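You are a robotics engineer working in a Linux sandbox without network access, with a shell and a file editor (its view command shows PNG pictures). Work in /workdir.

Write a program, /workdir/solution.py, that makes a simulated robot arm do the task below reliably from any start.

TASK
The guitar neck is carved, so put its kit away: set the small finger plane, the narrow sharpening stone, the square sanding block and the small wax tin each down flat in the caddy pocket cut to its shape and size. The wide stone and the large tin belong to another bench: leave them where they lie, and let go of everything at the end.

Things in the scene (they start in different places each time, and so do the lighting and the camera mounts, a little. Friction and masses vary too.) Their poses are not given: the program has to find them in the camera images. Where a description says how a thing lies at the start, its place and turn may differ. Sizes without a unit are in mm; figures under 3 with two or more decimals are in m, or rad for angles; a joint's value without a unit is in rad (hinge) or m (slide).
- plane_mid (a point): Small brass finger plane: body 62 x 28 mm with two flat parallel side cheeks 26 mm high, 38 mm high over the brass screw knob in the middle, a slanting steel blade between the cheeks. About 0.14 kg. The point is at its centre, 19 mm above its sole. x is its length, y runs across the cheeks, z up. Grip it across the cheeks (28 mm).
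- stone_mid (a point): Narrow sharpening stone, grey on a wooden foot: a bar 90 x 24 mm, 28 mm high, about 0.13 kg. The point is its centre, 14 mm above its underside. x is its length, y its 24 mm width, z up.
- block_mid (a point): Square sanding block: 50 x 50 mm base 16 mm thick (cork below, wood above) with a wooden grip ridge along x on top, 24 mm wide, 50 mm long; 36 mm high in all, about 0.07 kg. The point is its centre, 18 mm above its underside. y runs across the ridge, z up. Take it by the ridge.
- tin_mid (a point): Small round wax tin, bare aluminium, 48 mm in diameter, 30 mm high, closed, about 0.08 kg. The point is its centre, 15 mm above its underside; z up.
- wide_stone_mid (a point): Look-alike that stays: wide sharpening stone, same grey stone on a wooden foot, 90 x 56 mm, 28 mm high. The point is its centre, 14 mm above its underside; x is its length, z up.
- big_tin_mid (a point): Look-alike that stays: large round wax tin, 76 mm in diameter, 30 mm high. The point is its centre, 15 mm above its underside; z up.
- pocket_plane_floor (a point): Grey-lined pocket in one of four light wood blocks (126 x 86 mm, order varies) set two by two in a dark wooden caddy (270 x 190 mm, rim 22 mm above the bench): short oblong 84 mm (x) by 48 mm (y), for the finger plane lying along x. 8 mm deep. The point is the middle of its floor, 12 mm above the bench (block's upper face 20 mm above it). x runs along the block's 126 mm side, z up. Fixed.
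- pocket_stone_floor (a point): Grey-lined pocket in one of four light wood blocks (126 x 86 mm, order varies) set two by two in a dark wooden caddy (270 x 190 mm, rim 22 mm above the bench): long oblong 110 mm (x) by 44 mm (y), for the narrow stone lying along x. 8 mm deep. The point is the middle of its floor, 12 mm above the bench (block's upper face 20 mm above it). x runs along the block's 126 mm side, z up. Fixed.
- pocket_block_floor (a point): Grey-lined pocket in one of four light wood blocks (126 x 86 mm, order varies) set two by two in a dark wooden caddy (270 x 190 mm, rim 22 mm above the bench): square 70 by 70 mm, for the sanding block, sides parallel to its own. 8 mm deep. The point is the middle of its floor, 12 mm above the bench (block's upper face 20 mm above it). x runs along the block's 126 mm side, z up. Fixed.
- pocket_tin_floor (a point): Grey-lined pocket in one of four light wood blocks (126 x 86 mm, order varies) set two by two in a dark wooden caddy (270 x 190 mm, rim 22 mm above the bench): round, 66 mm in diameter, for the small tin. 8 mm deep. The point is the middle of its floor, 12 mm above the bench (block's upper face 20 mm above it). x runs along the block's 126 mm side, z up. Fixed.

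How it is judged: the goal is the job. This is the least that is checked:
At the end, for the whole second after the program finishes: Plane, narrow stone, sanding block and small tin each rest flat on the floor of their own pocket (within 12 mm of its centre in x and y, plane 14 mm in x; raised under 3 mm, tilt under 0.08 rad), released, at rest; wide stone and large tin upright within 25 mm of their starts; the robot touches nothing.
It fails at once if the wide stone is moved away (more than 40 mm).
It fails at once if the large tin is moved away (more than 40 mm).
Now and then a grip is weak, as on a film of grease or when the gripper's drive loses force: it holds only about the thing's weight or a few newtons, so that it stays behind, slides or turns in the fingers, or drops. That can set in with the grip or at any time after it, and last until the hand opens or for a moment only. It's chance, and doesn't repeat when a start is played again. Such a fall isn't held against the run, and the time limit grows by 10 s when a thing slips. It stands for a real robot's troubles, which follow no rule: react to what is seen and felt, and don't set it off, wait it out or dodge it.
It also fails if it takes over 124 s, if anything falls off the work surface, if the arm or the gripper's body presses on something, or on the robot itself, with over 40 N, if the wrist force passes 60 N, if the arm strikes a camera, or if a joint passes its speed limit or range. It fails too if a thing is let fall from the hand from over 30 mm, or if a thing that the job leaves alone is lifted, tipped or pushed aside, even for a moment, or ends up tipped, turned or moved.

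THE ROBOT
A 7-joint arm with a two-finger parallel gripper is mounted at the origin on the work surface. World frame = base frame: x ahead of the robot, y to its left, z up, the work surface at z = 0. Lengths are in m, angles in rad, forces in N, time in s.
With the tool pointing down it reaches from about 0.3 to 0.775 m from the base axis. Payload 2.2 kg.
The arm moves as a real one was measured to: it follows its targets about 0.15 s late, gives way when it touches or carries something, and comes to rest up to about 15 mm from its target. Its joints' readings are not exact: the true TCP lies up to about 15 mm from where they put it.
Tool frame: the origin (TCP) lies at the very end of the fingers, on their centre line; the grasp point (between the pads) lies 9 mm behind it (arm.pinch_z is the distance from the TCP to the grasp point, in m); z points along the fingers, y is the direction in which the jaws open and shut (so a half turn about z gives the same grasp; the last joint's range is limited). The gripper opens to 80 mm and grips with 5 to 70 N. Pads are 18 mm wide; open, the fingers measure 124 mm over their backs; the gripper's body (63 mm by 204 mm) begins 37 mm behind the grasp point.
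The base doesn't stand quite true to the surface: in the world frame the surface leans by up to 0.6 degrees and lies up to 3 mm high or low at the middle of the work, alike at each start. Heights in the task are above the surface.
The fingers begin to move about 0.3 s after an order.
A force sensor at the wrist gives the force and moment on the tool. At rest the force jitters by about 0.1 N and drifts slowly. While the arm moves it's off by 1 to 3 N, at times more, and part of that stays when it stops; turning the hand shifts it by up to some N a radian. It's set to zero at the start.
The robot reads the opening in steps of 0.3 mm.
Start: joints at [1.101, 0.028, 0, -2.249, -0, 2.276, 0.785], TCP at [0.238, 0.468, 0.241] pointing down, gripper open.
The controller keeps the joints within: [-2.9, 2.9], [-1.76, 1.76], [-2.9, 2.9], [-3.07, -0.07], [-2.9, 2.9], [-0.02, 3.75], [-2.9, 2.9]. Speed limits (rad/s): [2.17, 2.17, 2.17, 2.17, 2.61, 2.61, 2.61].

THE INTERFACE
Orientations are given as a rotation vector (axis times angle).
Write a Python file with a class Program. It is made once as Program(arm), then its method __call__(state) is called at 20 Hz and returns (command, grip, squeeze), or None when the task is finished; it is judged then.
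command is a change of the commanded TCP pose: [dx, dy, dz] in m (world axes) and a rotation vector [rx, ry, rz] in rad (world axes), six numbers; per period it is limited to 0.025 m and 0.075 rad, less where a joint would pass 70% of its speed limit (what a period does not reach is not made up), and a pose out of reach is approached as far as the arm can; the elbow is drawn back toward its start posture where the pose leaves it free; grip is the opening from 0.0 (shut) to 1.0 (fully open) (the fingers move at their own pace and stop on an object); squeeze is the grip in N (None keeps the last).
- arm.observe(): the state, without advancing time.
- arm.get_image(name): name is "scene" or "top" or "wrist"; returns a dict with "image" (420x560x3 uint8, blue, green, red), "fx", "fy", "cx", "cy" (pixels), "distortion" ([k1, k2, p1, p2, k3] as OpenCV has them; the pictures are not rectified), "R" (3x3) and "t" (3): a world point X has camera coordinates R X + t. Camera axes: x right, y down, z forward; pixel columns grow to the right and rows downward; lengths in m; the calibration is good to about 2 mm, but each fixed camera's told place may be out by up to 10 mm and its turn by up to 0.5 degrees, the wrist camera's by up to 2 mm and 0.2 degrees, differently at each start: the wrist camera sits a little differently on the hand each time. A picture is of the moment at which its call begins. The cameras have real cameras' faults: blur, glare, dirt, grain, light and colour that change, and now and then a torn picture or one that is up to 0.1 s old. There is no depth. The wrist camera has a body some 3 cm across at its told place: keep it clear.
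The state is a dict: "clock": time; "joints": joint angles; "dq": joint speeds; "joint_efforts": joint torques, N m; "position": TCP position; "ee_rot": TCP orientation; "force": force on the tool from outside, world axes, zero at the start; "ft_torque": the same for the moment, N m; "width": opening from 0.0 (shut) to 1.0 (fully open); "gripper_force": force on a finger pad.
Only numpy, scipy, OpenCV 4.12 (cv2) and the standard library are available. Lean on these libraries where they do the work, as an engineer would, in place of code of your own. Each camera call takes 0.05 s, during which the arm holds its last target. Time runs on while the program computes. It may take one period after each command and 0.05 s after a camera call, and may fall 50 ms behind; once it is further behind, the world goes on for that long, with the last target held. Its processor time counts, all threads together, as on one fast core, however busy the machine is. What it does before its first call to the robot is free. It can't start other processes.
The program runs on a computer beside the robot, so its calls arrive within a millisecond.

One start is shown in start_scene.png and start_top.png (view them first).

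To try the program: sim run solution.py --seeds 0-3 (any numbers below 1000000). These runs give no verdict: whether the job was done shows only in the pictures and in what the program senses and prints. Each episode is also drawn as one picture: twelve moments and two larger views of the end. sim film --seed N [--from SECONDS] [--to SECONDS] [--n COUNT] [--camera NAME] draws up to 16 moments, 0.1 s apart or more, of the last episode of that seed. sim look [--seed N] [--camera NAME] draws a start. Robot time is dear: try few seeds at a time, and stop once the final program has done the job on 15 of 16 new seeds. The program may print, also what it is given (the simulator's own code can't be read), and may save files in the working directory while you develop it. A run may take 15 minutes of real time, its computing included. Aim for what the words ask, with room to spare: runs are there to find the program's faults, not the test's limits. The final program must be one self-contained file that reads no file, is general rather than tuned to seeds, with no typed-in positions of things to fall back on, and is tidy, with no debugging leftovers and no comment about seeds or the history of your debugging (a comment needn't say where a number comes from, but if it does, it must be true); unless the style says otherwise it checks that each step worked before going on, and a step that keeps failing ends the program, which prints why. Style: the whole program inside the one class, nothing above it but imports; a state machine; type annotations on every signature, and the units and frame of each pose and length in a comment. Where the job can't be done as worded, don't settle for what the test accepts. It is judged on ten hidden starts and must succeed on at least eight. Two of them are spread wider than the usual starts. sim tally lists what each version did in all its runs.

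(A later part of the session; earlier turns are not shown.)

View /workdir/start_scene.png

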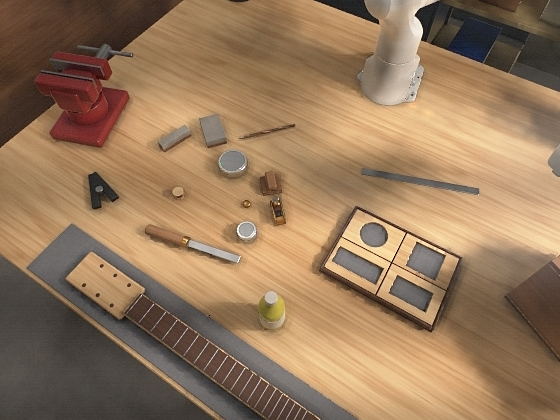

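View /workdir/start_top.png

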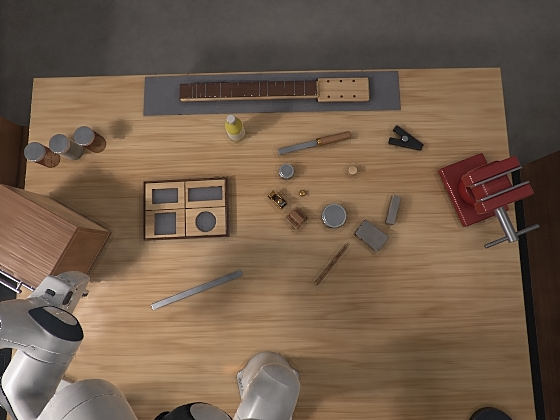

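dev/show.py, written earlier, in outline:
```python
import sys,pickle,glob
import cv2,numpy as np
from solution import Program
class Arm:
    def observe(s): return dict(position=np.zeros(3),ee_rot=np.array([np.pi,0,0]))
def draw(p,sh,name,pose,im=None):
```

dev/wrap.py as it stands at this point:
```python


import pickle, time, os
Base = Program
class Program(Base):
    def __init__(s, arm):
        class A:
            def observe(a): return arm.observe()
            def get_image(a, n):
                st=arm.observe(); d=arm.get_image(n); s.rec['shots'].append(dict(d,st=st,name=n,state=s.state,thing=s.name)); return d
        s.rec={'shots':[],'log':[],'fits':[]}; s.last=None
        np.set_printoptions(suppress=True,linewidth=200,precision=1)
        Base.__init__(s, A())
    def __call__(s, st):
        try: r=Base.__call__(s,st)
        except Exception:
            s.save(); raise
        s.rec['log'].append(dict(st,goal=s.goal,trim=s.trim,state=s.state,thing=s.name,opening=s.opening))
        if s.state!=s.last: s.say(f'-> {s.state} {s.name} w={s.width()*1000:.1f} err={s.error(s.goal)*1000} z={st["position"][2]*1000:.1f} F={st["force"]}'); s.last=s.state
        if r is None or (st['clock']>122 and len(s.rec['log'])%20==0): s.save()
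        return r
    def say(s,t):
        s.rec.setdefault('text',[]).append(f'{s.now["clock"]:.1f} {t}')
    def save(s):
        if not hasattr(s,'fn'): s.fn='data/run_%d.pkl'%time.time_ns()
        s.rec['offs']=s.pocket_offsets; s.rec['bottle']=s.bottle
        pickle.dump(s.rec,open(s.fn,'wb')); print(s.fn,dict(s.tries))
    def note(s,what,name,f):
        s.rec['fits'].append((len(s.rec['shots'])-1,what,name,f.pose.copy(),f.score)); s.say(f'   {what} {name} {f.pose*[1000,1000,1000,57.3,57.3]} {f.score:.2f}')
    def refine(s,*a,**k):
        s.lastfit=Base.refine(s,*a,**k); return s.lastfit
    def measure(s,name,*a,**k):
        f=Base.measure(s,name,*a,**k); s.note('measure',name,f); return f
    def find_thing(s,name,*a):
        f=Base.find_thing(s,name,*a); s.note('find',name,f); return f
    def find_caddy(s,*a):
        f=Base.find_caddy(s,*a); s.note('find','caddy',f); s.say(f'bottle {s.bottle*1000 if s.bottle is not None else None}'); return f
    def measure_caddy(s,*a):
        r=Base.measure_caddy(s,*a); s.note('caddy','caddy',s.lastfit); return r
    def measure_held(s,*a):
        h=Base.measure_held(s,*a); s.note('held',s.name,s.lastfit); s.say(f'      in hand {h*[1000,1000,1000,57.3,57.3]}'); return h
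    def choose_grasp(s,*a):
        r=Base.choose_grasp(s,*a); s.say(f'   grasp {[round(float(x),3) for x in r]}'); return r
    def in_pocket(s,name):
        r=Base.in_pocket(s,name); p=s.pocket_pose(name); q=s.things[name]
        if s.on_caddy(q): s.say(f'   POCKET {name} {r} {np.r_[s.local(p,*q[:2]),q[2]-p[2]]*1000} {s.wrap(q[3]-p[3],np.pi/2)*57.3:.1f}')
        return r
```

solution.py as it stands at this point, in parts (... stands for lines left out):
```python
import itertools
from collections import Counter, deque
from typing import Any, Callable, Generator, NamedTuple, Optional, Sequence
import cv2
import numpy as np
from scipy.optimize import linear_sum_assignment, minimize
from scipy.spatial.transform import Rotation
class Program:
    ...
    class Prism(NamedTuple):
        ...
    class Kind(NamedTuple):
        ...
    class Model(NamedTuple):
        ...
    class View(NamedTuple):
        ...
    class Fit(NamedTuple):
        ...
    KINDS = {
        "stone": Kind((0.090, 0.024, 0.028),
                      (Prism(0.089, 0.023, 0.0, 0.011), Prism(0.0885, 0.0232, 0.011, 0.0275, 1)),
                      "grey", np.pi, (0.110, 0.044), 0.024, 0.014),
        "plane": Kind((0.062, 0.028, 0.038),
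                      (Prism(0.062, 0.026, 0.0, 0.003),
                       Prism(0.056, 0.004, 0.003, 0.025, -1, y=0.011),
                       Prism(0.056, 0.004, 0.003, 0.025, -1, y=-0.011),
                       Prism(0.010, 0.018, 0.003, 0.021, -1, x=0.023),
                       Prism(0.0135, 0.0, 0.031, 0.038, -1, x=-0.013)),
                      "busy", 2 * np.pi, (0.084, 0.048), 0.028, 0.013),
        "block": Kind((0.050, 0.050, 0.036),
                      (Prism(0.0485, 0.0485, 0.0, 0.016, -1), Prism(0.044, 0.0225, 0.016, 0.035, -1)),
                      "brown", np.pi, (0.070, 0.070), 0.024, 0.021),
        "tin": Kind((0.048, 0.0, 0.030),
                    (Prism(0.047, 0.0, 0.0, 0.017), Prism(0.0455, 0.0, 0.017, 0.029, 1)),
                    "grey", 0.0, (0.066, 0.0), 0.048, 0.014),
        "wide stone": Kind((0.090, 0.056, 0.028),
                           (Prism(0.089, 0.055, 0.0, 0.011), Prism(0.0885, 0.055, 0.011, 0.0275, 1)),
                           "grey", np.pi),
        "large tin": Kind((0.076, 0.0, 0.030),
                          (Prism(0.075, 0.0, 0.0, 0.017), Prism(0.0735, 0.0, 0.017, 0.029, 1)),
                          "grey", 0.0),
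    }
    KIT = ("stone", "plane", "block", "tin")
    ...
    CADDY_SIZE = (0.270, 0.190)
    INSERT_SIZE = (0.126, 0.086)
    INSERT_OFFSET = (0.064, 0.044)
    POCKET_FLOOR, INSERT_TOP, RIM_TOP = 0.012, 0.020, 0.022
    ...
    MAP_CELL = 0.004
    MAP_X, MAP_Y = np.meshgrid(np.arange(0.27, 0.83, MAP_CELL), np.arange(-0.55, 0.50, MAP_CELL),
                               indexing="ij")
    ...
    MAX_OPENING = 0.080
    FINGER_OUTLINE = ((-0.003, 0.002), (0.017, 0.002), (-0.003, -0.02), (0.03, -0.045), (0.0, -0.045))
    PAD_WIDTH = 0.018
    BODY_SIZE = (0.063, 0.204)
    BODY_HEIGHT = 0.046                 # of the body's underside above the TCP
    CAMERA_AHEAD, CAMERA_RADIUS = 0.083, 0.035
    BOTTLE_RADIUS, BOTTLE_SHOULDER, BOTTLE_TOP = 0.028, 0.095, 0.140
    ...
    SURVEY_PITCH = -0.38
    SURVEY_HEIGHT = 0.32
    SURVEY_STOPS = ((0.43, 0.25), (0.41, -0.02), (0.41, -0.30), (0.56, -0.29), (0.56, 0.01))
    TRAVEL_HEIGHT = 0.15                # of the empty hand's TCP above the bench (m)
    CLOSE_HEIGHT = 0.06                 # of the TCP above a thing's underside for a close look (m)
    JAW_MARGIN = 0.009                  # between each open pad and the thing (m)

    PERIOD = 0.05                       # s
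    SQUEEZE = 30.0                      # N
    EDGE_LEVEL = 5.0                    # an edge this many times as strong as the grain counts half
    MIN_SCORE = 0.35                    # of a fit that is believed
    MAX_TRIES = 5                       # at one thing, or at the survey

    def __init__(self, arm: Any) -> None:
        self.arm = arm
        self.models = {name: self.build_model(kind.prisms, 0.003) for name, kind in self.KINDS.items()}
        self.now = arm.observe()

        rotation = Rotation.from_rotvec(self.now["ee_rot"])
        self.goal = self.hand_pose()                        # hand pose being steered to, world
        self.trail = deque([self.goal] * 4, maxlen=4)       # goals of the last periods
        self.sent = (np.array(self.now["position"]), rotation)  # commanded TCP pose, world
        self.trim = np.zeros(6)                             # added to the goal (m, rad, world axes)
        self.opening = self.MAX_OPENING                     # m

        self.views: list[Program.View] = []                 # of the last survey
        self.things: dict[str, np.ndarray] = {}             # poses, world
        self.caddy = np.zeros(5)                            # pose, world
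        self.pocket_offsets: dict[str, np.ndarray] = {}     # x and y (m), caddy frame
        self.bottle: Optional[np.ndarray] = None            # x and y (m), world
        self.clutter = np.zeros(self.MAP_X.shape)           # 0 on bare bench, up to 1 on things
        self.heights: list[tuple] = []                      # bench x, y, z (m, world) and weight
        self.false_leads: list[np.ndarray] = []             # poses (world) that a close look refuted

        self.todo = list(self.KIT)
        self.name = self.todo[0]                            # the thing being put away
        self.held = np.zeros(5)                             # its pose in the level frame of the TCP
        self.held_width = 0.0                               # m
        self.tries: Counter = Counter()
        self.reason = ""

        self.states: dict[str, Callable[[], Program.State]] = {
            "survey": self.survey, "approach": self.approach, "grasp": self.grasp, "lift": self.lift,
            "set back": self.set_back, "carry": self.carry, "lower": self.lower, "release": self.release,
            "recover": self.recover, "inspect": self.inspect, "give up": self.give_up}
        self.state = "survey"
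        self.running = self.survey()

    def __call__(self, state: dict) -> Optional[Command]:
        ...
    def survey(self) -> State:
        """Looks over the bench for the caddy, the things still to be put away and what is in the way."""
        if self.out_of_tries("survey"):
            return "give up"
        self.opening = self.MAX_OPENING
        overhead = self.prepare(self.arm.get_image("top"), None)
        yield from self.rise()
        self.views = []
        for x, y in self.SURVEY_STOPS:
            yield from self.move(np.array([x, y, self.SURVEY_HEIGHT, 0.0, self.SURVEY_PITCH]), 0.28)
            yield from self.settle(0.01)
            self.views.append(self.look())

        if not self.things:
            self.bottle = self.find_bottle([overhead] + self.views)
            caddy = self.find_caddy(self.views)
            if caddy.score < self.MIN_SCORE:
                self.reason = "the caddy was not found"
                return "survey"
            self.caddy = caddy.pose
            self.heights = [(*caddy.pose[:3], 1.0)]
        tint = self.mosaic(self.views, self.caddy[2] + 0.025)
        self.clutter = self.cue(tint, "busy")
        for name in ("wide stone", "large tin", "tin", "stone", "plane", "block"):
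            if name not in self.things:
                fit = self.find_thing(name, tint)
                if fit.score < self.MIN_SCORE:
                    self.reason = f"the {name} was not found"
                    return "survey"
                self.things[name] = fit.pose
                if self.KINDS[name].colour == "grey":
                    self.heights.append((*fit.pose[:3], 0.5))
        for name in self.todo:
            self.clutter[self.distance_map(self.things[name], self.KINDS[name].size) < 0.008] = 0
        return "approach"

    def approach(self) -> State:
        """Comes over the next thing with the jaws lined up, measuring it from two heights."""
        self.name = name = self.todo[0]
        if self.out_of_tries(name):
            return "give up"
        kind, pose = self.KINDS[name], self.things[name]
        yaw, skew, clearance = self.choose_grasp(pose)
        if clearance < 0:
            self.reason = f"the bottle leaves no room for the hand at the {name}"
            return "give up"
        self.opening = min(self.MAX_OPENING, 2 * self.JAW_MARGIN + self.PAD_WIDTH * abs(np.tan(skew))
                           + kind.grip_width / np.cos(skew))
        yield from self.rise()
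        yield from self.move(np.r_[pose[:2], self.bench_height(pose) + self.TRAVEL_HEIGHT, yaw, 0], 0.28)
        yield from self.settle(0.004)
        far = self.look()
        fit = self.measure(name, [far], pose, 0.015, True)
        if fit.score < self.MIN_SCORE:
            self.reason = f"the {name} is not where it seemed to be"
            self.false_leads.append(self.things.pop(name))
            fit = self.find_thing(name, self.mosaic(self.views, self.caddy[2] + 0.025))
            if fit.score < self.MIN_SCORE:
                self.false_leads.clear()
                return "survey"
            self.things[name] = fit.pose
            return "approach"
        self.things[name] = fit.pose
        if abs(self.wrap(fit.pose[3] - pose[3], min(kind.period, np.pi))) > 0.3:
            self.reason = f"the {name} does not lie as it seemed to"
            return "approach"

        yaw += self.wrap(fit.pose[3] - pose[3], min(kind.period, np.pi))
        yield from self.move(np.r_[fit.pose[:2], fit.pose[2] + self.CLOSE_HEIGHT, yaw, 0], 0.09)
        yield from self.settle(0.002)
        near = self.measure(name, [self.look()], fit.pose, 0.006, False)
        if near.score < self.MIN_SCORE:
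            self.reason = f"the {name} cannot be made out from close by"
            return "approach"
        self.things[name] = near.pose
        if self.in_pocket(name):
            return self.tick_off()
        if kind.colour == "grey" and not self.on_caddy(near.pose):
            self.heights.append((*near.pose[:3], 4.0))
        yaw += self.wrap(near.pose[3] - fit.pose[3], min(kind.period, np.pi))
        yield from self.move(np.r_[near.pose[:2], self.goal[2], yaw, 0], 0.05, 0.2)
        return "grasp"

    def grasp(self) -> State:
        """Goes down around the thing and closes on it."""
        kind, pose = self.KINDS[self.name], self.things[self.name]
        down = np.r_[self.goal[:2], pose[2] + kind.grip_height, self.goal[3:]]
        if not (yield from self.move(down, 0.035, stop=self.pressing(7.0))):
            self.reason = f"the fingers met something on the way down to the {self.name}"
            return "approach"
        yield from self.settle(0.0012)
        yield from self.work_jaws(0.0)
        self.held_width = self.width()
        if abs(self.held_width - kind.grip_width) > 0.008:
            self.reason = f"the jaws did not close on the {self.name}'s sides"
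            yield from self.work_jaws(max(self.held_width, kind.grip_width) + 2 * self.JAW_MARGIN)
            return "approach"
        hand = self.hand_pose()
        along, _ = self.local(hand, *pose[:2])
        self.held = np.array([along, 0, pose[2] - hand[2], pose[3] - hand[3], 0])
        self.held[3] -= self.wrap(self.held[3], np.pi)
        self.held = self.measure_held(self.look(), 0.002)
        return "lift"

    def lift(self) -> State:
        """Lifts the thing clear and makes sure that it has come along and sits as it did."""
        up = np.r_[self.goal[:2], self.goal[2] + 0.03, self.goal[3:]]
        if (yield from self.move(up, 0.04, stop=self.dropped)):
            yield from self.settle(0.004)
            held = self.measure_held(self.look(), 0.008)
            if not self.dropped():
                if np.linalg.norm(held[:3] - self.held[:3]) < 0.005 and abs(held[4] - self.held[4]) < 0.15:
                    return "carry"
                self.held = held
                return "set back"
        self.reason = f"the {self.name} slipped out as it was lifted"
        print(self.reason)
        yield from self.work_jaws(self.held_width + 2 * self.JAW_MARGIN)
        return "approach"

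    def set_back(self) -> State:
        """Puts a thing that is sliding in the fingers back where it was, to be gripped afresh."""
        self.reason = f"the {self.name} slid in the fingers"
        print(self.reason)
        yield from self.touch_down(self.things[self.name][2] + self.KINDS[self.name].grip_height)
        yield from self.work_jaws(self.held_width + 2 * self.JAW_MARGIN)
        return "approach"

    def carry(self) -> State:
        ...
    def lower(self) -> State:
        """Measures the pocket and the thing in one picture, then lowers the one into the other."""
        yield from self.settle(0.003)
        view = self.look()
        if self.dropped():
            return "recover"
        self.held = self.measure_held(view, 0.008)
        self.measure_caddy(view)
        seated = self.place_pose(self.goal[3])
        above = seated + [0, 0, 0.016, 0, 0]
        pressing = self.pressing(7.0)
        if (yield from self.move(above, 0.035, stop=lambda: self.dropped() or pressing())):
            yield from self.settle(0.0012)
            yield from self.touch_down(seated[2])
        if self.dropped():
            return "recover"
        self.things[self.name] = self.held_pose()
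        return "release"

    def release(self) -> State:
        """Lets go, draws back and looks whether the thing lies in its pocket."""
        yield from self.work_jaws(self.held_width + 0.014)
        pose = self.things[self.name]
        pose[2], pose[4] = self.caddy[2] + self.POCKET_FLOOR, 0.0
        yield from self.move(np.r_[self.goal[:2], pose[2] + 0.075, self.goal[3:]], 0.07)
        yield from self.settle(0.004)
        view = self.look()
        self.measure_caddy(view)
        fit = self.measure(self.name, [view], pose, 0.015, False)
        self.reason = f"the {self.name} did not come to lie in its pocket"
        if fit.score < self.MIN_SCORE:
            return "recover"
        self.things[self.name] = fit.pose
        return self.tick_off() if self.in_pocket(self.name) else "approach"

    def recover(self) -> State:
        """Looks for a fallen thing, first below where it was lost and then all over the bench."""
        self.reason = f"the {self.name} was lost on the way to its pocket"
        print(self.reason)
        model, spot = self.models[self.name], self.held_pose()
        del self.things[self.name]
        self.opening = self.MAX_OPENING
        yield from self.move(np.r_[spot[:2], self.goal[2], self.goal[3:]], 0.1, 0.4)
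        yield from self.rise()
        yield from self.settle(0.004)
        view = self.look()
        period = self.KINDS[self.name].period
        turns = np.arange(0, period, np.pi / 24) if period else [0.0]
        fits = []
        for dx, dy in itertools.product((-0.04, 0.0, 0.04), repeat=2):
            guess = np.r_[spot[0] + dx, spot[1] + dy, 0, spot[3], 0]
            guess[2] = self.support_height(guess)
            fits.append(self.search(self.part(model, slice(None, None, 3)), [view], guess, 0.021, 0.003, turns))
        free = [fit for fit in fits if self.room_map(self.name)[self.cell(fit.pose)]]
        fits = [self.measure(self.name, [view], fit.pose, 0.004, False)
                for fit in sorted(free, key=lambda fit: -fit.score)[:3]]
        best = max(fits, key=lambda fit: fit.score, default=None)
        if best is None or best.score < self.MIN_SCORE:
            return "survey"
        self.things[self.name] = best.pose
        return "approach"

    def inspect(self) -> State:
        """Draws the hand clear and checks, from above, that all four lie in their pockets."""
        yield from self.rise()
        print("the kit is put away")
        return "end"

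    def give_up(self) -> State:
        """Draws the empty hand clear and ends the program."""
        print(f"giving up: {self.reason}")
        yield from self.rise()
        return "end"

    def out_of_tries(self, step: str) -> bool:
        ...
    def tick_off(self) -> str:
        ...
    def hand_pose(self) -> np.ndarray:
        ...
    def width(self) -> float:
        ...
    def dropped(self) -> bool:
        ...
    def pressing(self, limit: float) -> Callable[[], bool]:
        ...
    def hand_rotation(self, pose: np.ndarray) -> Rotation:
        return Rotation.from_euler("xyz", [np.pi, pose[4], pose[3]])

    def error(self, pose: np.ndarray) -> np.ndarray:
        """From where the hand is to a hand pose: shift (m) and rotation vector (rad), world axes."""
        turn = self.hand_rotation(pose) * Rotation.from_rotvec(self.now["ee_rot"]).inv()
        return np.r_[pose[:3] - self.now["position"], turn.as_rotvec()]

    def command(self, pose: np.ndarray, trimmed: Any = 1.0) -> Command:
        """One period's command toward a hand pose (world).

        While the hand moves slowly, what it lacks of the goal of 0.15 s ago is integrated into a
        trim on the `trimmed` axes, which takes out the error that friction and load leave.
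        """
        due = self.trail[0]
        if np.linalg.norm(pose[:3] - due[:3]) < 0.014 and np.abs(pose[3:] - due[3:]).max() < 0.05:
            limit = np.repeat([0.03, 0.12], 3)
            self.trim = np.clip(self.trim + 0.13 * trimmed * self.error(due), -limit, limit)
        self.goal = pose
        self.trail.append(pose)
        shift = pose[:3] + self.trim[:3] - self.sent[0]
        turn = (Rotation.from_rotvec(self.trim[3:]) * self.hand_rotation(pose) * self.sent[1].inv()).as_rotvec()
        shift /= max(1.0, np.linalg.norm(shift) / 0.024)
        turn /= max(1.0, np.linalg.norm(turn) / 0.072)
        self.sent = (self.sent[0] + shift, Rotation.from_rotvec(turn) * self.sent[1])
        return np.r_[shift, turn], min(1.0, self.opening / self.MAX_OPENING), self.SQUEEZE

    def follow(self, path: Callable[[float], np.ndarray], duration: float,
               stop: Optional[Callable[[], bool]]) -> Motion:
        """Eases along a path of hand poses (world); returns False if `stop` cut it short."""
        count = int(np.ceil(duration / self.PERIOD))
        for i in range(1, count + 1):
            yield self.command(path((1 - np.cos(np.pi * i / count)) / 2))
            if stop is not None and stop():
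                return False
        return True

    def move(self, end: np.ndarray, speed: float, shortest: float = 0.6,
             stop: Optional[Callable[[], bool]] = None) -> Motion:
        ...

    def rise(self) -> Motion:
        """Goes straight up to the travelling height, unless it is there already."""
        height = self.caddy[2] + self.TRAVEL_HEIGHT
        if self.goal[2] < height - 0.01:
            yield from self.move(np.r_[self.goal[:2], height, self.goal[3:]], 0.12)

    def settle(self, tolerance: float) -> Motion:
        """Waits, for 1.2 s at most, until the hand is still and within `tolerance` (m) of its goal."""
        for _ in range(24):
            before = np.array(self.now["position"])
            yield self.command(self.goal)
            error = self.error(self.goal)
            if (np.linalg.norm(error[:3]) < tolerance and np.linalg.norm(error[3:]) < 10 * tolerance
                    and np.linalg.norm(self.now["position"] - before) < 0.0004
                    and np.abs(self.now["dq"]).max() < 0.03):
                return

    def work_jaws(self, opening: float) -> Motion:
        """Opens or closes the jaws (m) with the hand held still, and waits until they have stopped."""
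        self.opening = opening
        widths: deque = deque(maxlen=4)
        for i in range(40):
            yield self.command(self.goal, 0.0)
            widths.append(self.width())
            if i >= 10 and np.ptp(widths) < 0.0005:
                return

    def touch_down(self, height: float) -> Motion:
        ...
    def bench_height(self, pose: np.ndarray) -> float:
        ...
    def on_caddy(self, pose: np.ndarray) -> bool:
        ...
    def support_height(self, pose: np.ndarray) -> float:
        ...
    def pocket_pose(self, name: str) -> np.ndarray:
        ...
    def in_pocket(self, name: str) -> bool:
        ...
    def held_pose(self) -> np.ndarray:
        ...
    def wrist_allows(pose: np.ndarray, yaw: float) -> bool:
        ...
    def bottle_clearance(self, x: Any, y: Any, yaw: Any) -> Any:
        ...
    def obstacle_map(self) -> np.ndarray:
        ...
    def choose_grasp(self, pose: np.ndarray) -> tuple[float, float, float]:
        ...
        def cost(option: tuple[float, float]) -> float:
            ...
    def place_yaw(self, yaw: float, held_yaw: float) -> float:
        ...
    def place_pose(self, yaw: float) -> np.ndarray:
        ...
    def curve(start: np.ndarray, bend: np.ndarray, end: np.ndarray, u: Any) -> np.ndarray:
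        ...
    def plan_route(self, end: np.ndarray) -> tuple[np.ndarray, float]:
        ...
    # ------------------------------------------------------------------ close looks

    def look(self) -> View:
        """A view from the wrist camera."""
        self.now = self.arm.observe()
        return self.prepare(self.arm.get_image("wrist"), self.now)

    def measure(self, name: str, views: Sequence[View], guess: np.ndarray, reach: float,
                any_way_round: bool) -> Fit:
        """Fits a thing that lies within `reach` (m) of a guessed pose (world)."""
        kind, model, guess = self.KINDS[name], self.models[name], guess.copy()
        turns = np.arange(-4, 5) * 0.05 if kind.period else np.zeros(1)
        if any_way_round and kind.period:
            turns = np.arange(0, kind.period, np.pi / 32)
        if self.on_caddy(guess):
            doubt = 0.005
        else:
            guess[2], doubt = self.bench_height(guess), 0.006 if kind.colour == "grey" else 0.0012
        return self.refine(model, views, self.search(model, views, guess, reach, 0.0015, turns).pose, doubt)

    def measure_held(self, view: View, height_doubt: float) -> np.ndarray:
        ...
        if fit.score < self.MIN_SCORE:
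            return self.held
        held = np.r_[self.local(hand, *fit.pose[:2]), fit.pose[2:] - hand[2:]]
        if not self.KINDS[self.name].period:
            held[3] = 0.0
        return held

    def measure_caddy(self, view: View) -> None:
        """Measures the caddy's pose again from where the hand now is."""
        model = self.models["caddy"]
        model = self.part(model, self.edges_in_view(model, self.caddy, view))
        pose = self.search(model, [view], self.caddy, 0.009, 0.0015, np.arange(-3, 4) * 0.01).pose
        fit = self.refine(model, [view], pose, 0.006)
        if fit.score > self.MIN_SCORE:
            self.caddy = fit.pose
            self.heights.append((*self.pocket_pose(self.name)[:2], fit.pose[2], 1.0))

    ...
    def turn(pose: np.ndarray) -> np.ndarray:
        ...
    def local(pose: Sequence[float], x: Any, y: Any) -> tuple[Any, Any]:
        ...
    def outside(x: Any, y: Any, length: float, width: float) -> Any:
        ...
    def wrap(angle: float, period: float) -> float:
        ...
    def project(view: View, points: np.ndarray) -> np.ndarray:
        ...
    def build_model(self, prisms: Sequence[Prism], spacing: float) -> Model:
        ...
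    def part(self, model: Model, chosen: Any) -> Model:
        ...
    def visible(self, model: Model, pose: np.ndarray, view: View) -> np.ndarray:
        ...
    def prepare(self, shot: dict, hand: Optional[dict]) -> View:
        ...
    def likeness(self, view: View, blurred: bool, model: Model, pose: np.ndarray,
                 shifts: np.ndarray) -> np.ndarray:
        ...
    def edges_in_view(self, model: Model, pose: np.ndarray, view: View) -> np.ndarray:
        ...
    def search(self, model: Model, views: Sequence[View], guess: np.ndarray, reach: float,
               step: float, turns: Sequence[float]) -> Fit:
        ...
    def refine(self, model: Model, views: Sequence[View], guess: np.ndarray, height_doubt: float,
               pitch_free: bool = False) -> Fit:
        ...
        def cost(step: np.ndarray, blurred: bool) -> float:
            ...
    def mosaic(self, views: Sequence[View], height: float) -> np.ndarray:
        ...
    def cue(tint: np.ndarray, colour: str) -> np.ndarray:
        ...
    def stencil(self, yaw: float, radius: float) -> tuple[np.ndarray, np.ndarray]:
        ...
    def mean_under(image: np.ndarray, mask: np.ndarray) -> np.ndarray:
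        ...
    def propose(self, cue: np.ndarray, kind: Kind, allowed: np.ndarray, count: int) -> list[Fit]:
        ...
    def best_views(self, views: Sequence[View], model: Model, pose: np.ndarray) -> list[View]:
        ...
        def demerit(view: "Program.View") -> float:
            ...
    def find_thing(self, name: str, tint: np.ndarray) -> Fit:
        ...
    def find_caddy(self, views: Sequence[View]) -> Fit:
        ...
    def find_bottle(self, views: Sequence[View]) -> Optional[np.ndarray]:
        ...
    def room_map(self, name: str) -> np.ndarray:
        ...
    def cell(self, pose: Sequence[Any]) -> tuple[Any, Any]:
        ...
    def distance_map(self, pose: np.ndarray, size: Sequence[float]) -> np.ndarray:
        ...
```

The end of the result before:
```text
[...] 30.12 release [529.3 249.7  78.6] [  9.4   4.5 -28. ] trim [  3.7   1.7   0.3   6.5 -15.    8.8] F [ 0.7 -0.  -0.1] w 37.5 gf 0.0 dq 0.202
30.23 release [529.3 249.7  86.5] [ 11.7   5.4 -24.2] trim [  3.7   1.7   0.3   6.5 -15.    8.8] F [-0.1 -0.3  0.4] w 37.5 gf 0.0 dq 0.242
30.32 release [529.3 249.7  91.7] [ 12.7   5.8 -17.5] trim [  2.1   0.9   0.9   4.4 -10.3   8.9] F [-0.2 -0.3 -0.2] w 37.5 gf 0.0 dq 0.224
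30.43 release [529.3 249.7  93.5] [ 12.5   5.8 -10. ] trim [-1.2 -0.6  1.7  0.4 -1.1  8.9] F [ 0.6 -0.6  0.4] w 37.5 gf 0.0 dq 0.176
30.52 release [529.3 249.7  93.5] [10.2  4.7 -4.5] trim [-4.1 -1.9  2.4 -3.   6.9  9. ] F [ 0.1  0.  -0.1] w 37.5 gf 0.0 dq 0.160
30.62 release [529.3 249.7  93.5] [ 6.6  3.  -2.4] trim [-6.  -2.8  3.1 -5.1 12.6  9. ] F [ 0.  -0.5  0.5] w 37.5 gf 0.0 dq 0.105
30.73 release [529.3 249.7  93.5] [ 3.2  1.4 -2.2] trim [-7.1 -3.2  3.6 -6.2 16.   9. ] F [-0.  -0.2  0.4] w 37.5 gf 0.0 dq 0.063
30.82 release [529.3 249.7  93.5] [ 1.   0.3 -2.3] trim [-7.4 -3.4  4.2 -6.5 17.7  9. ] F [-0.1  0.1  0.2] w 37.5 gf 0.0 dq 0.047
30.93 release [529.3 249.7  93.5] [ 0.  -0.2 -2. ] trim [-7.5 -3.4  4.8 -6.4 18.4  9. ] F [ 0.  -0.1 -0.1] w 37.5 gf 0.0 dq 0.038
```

```bash
cd /workdir; cat > dev/fric.py <<'E'
import pickle,glob,numpy as np
from scipy.spatial.transform import Rotation as Rot
np.set_printoptions(suppress=True,linewidth=200,precision=4)
DH=((0,.333,0),(0,0,-1),(0,.316,1),(.0825,0,1),(-.0825,.384,-1),(0,0,1),(.088,0,1))
def jac(q,p):
    R=np.eye(3); o=np.zeros(3); c=[]
    for (a,d,al),t in zip(DH,q):
        o=o+a*R[:,0]; R=R@Rot.from_euler('XZ',[al*np.pi/2,t]).as_matrix(); o=o+d*R[:,2]
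        c.append(np.r_[np.cross(R[:,2],p-o),R[:,2]])
    return np.array(c).T,o+R[:,2]*.2104
for f in sorted(glob.glob('data/run_*')):
  L=pickle.load(open(f,'rb'))['log']; A=[];b=[]
  T=np.array([l['clock'] for l in L])
  for i in range(4,len(L)):
    l=L[i]; c=L[i-1]
    if abs(l['force'][2])>3 or abs(l['dq']).max()>.5 or T[i]-T[i-4]>.21: continue
    J,o=jac(l['joints'],l['position'])
    c=L[i-3]; tr=c.get('ff',0)+c['trim']; g=c['goal']
    e=np.r_[g[:3]+tr[:3]-l['position'],(Rot.from_rotvec(tr[3:])*Rot.from_euler('xyz',[np.pi,g[4],g[3]])*Rot.from_rotvec(l['ee_rot']).inv()).as_rotvec()*.3]
    if abs(l['dq']).max()<.06: continue
    J=J*np.array([1,1,1,.3,.3,.3])[:,None]
    A.append(np.c_[J*np.tanh(l['dq']/.02),J*l['dq']]); b.append(e)
  A=np.vstack(A);b=np.concatenate(b); x=np.linalg.lstsq(A,b,rcond=None)[0]
  print(o-l['position'],x[:7],x[7:],b.reshape(-1,6).std(0),(b-A@x).reshape(-1,6).std(0))
E
python3 dev/fric.py
```

```text
[-0.0003 -0.0002  0.0088] [ 0.0018  0.0046 -0.0012  0.0028  0.0184  0.0182  0.024 ] [0.0285 0.0705 0.0537 0.0887 0.0298 0.1143 0.052 ] [0.0058 0.0042 0.0063 0.0044 0.0056 0.0051] [0.0031 0.0024 0.003  0.0026 0.0025 0.0031]
```

```bash
cd /workdir; cat > dev/ed.py <<'E'
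s=open('/workdir/solution.py').read()
def rep(a,b):
    global s
    assert s.count(a)==1,(s.count(a),a)
    s=s.replace(a,b)
def between(a,b,new):
    global s
    i=s.index(a); j=s.index(b,i); s=s[:i]+new+s[j:]
def save(): open('/workdir/solution.py','w').write(s)
E
python3 - <<'E'
exec(open('dev/ed.py').read())
rep('''    PERIOD = 0.05 ''','''    # The arm: each link's length, offset (m) and twist (quarter turns), after Craig's convention,
    # and how far friction holds each joint behind its target (rad)
    LINKS = ((0, 0.333, 0), (0, 0, -1), (0, 0.316, 1), (0.0825, 0, 1), (-0.0825, 0.384, -1), (0, 0, 1),
             (0.088, 0, 1))
    JOINT_DRAG = np.array([0.002, 0.004, 0.001, 0.003, 0.015, 0.018, 0.022])

    PERIOD = 0.05 ''')
rep('''        self.opening = self.MAX_OPENING                     # m
''','''        self.lead = np.zeros(7)                             # of the joints' targets, against drag (rad)
        self.opening = self.MAX_OPENING                     # m
''')
between('    def command(self','    def follow(','''    def jacobian(self) -> np.ndarray:
        """The TCP's shift (m) and turn (rad), world axes, for a unit turn of each joint."""
        frame, origin, columns = np.eye(3), np.zeros(3), []
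        for (length, offset, twist), angle in zip(self.LINKS, self.now["joints"]):
            origin = origin + length * frame[:, 0]
            frame = frame @ Rotation.from_euler("XZ", [twist * np.pi / 2, angle]).as_matrix()
            origin = origin + offset * frame[:, 2]
            columns.append(np.r_[np.cross(frame[:, 2], self.now["position"] - origin), frame[:, 2]])
        return np.array(columns).T

    def command(self, pose: np.ndarray, trimmed: Any = 1.0) -> Command:
        """One period's command toward a hand pose (world).

        Each joint's target leads by its drag, the way it is to turn. While the hand moves slowly
        and freely, what it lacks of the goal of 0.15 s ago goes into a trim on the `trimmed` axes.
        """
        due, jacobian, rotation = self.trail[0], self.jacobian(), self.hand_rotation(pose)
        if (np.linalg.norm(pose[:3] - due[:3]) < 0.014 and np.abs(pose[3:] - due[3:]).max() < 0.05
                and np.linalg.norm(self.now["force"]) < 8.0):
            limit = np.repeat([0.03, 0.12], 3)
            self.trim = np.clip(self.trim + 0.09 * trimmed * self.error(due), -limit, limit)
        stride = np.r_[pose[:3] - self.goal[:3], (rotation * self.hand_rotation(self.goal).inv()).as_rotvec()]
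        turning = np.linalg.lstsq(jacobian, stride, rcond=None)[0]
        self.lead = np.clip(self.lead + np.clip(turning / 0.006, -0.4, 0.4) * self.JOINT_DRAG,
                            -self.JOINT_DRAG, self.JOINT_DRAG)
        self.goal = pose
        self.trail.append(pose)

        extra = self.trim + jacobian @ self.lead
        shift = pose[:3] + extra[:3] - self.sent[0]
        turn = (Rotation.from_rotvec(extra[3:]) * rotation * self.sent[1].inv()).as_rotvec()
        shift /= max(1.0, np.linalg.norm(shift) / 0.024)
        turn /= max(1.0, np.linalg.norm(turn) / 0.072)
        self.sent = (self.sent[0] + shift, Rotation.from_rotvec(turn) * self.sent[1])
        return np.r_[shift, turn], min(1.0, self.opening / self.MAX_OPENING), self.SQUEEZE

''')
rep('''            if stop is not None and stop():
                return False
''','''            if stop is not None and stop():
                self.goal = np.r_[self.goal[:2], max(self.goal[2], self.now["position"][2]), self.goal[3:]]
                return False
''')
between('    def settle(','    def work_jaws','''    def settle(self, tolerance: float) -> Motion:
        """Waits, for 1.2 s at most, until the hand is still and within `tolerance` (m) of its goal."""
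        still = 0
        for _ in range(24):
            before = self.error(self.goal)
            yield self.command(self.goal)
            error = self.error(self.goal)
            change = (error - before) * np.repeat([1.0, 0.15], 3)
            still = still + 1 if np.linalg.norm(change) < 0.0006 else 0
            if still >= 2 and np.linalg.norm(error[:3]) < tolerance and np.linalg.norm(error[3:]) < 10 * tolerance:
                return

''')
rep('''        if not (yield from self.move(down, 0.035, stop=self.pressing(7.0))):
            self.reason = f"the fingers met something on the way down to the {self.name}"
            return "approach"
        yield from self.settle(0.0012)
''','''        pressing = self.pressing(6.0)
        free = yield from self.move(down, 0.035, stop=pressing)
        if free:
            yield from self.settle(0.0025)
        if not free or pressing():
            self.reason = f"the fingers met something on the way down to the {self.name}"
            return "approach"
''')
rep("self.settle(0.0012)","self.settle(0.0025)")
rep("self.settle(0.002)","self.settle(0.004)")
rep("""        yield from self.settle(0.004)
        far = self.look()
        fit = self.measure(name, [far], pose, 0.015, True)""","""        yield from self.settle(0.01)
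        fit = self.measure(name, self.look(), pose, 0.015, True)""")
rep("self.measure(name, [self.look()], fit.pose","self.measure(name, self.look(), fit.pose")
rep("self.measure(self.name, [view], fit.pose","self.measure(self.name, view, fit.pose")
rep("""self.work_jaws(self.held_width + 0.014)""","self.work_jaws(self.held_width + 2 * self.JAW_MARGIN)")
between("        yield from self.move(np.r_[self.goal[:2], pose[2] + 0.075","        self.reason = f\"the {self.name} did not come",'''        yield from self.move(np.r_[self.goal[:2], pose[2] + self.CLOSE_HEIGHT, self.goal[3:]], 0.045)
        yield from self.settle(0.01)
        fit = self.measure(self.name, self.look(), pose, 0.012, False)
''')
between("    def inspect(","    def give_up",'''    def finish(self) -> State:
        """Draws the hand clear and ends the program."""
        yield from self.rise()
        print("the kit is put away")
        return "end"

''')
s=s.replace('"inspect": self.inspect','"finish": self.finish').replace('"inspect"','"finish"')
rep('''        height = self.caddy[2] + self.TRAVEL_HEIGHT
        if self.goal[2] < height - 0.01:
''','''        height = self.caddy[2] + self.TRAVEL_HEIGHT
        if self.goal[2] < height - 0.11:
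            yield from self.move(self.goal + [0, 0, 0.03, 0, 0], 0.04)
        if self.goal[2] < height - 0.01:
''')
between("    def measure(self","    def measure_caddy",'''    def measure(self, name: str, view: View, guess: np.ndarray, reach: float, any_way_round: bool) -> Fit:
        """Fits a thing that lies within `reach` (m) of a guessed pose (world)."""
        kind, model, guess = self.KINDS[name], self.models[name], guess.copy()
        turns = np.arange(-4, 5) * 0.05 if kind.period else np.zeros(1)
        if any_way_round and kind.period:
            turns = np.arange(0, kind.period, np.pi / 32)
        if self.on_caddy(guess):
            self.measure_caddy(view)
            view, doubt = self.without_caddy(view), 0.003
        else:
            guess[2], doubt = self.bench_height(guess), 0.006 if kind.colour == "grey" else 0.0012
        return self.refine(model, [view], self.search(model, [view], guess, reach, 0.0015, turns).pose, doubt)

    def measure_held(self, view: View, least_gain: float) -> np.ndarray:
        """The held thing's pose in the hand: as before, unless another scores `least_gain` better."""
        hand = np.eye(4)
        hand[:3, :3] = Rotation.from_rotvec(self.now["ee_rot"]).as_matrix() * [1, -1, -1]
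        hand[:3, 3] = self.now["position"]
        view = view._replace(projection=view.projection @ hand, eye=hand[:3, :3].T @ (view.eye - hand[:3, 3]))
        model = self.models[self.name]
        shown = self.part(model, self.edges_in_view(model, self.held, view))
        score = self.likeness(view, False, shown, self.held, np.zeros((1, 3)))[0]
        fit = max((self.refine(model, [view], self.held - [0, 0, sag, 0, 0], 0.003, True)
                   for sag in (0.0, 0.004, 0.008)), key=lambda fit: fit.score)
        if fit.score < max(self.MIN_SCORE, score + least_gain):
            return self.held
        return fit.pose * [1, 1, 1, self.KINDS[self.name].period > 0, 1]

    def without_caddy(self, view: View) -> View:
        """The view with the caddy's own edges faded, lest they be taken for those of a thing on it."""
        model, rotation = self.models["caddy"], self.turn(self.caddy).T
        model = self.part(model, self.visible(model, self.caddy, view))
        ends = [self.project(view, (model.points + side * model.tangents) @ rotation + self.caddy[:3])
                for side in (-0.004, 0.004)]
        keep = np.ones_like(view.clear)
        cv2.polylines(keep, list(np.stack(ends, axis=1).round().astype(np.int32)), False, 0.25, 6)
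        sharp = view.edges[0] * keep[..., None]
        return view._replace(edges=(sharp, cv2.GaussianBlur(sharp, (0, 0), 1.5)))

''')
rep("self.measure_held(self.look(), 0.002)","self.measure_held(self.look(), 0.0)")
rep("self.measure_held(self.look(), 0.008)","self.measure_held(self.look(), 0.12)")
rep("self.measure_held(view, 0.008)","self.measure_held(view, 0.12)")
save()
E
python3 - <<'E'
w=open('/workdir/dev/wrap.py').read()
w=w.replace("trim=s.trim,","trim=s.trim,ff=s.jacobian()@s.lead,")
w=w.replace("h=Base.measure_held(s,*a); s.note('held',s.name,s.lastfit); s.say(f'      in hand {h*[1000,1000,1000,57.3,57.3]}'); return h",
"""s.fl=[]; h=Base.measure_held(s,*a); o=s.held; s.held=h; s.rec['fits'].append((len(s.rec['shots'])-1,'held',s.name,s.held_pose(),0)); s.held=o; f=max(s.fl,key=lambda f:f.score); s.say(f'      in hand {h*[1000,1000,1000,57.3,57.3]} best {f.pose*[1000,1000,1000,57.3,57.3]} {f.score:.2f}'); return h""")
w=w.replace("s.lastfit=Base.refine(s,*a,**k);","s.lastfit=Base.refine(s,*a,**k); s.fl.append(s.lastfit);").replace("s.last=None","s.last=None; s.fl=[]")
open('/workdir/dev/wrap.py','w').write(w)
E
cat > dev/t4.py <<'E'
import sys; sys.path.insert(0,'dev')
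from show import *
np.set_printoptions(suppress=True,linewidth=200,precision=1)
r,p=load(sorted(glob.glob('data/run_*'))[0]); p.caddy=np.array([.4846,.3121,.0065,91.4/57.3,0]); p.heights=[(0,0,.006,1)]
for i in range(11,20):
    sh=r['shots'][i]; f=p.measure('stone',p.prepare(sh,sh['st']),p.pocket_pose('stone'),.015,True); q=p.pocket_pose('stone')
    print(i,np.r_[p.local(q,*f.pose[:2]),f.pose[2]-q[2]]*1000,f.score)
E
python3 dev/t4.py
```

```text
11 [ 0.2 -2.3  1.7] 0.7917612328947412
12 [-0.2 -2.5  1.3] 0.822896845411688
13 [ 0.5 -2.   2.5] 0.7265873538156923
14 [ 0.9 -5.3  1.6] 0.7777611823018219
15 [ 1.8 -4.6  2.8] 0.7290496573303241
16 [  2.9 -10.5  -0.2] 0.9239613607384749
17 [ 3.  -9.8 -0.3] 0.8189290038505084
18 [  3.  -10.5  -1. ] 0.923034673618362
19 [ 3.4 -9.7  0.2] 0.8164452525552623
```

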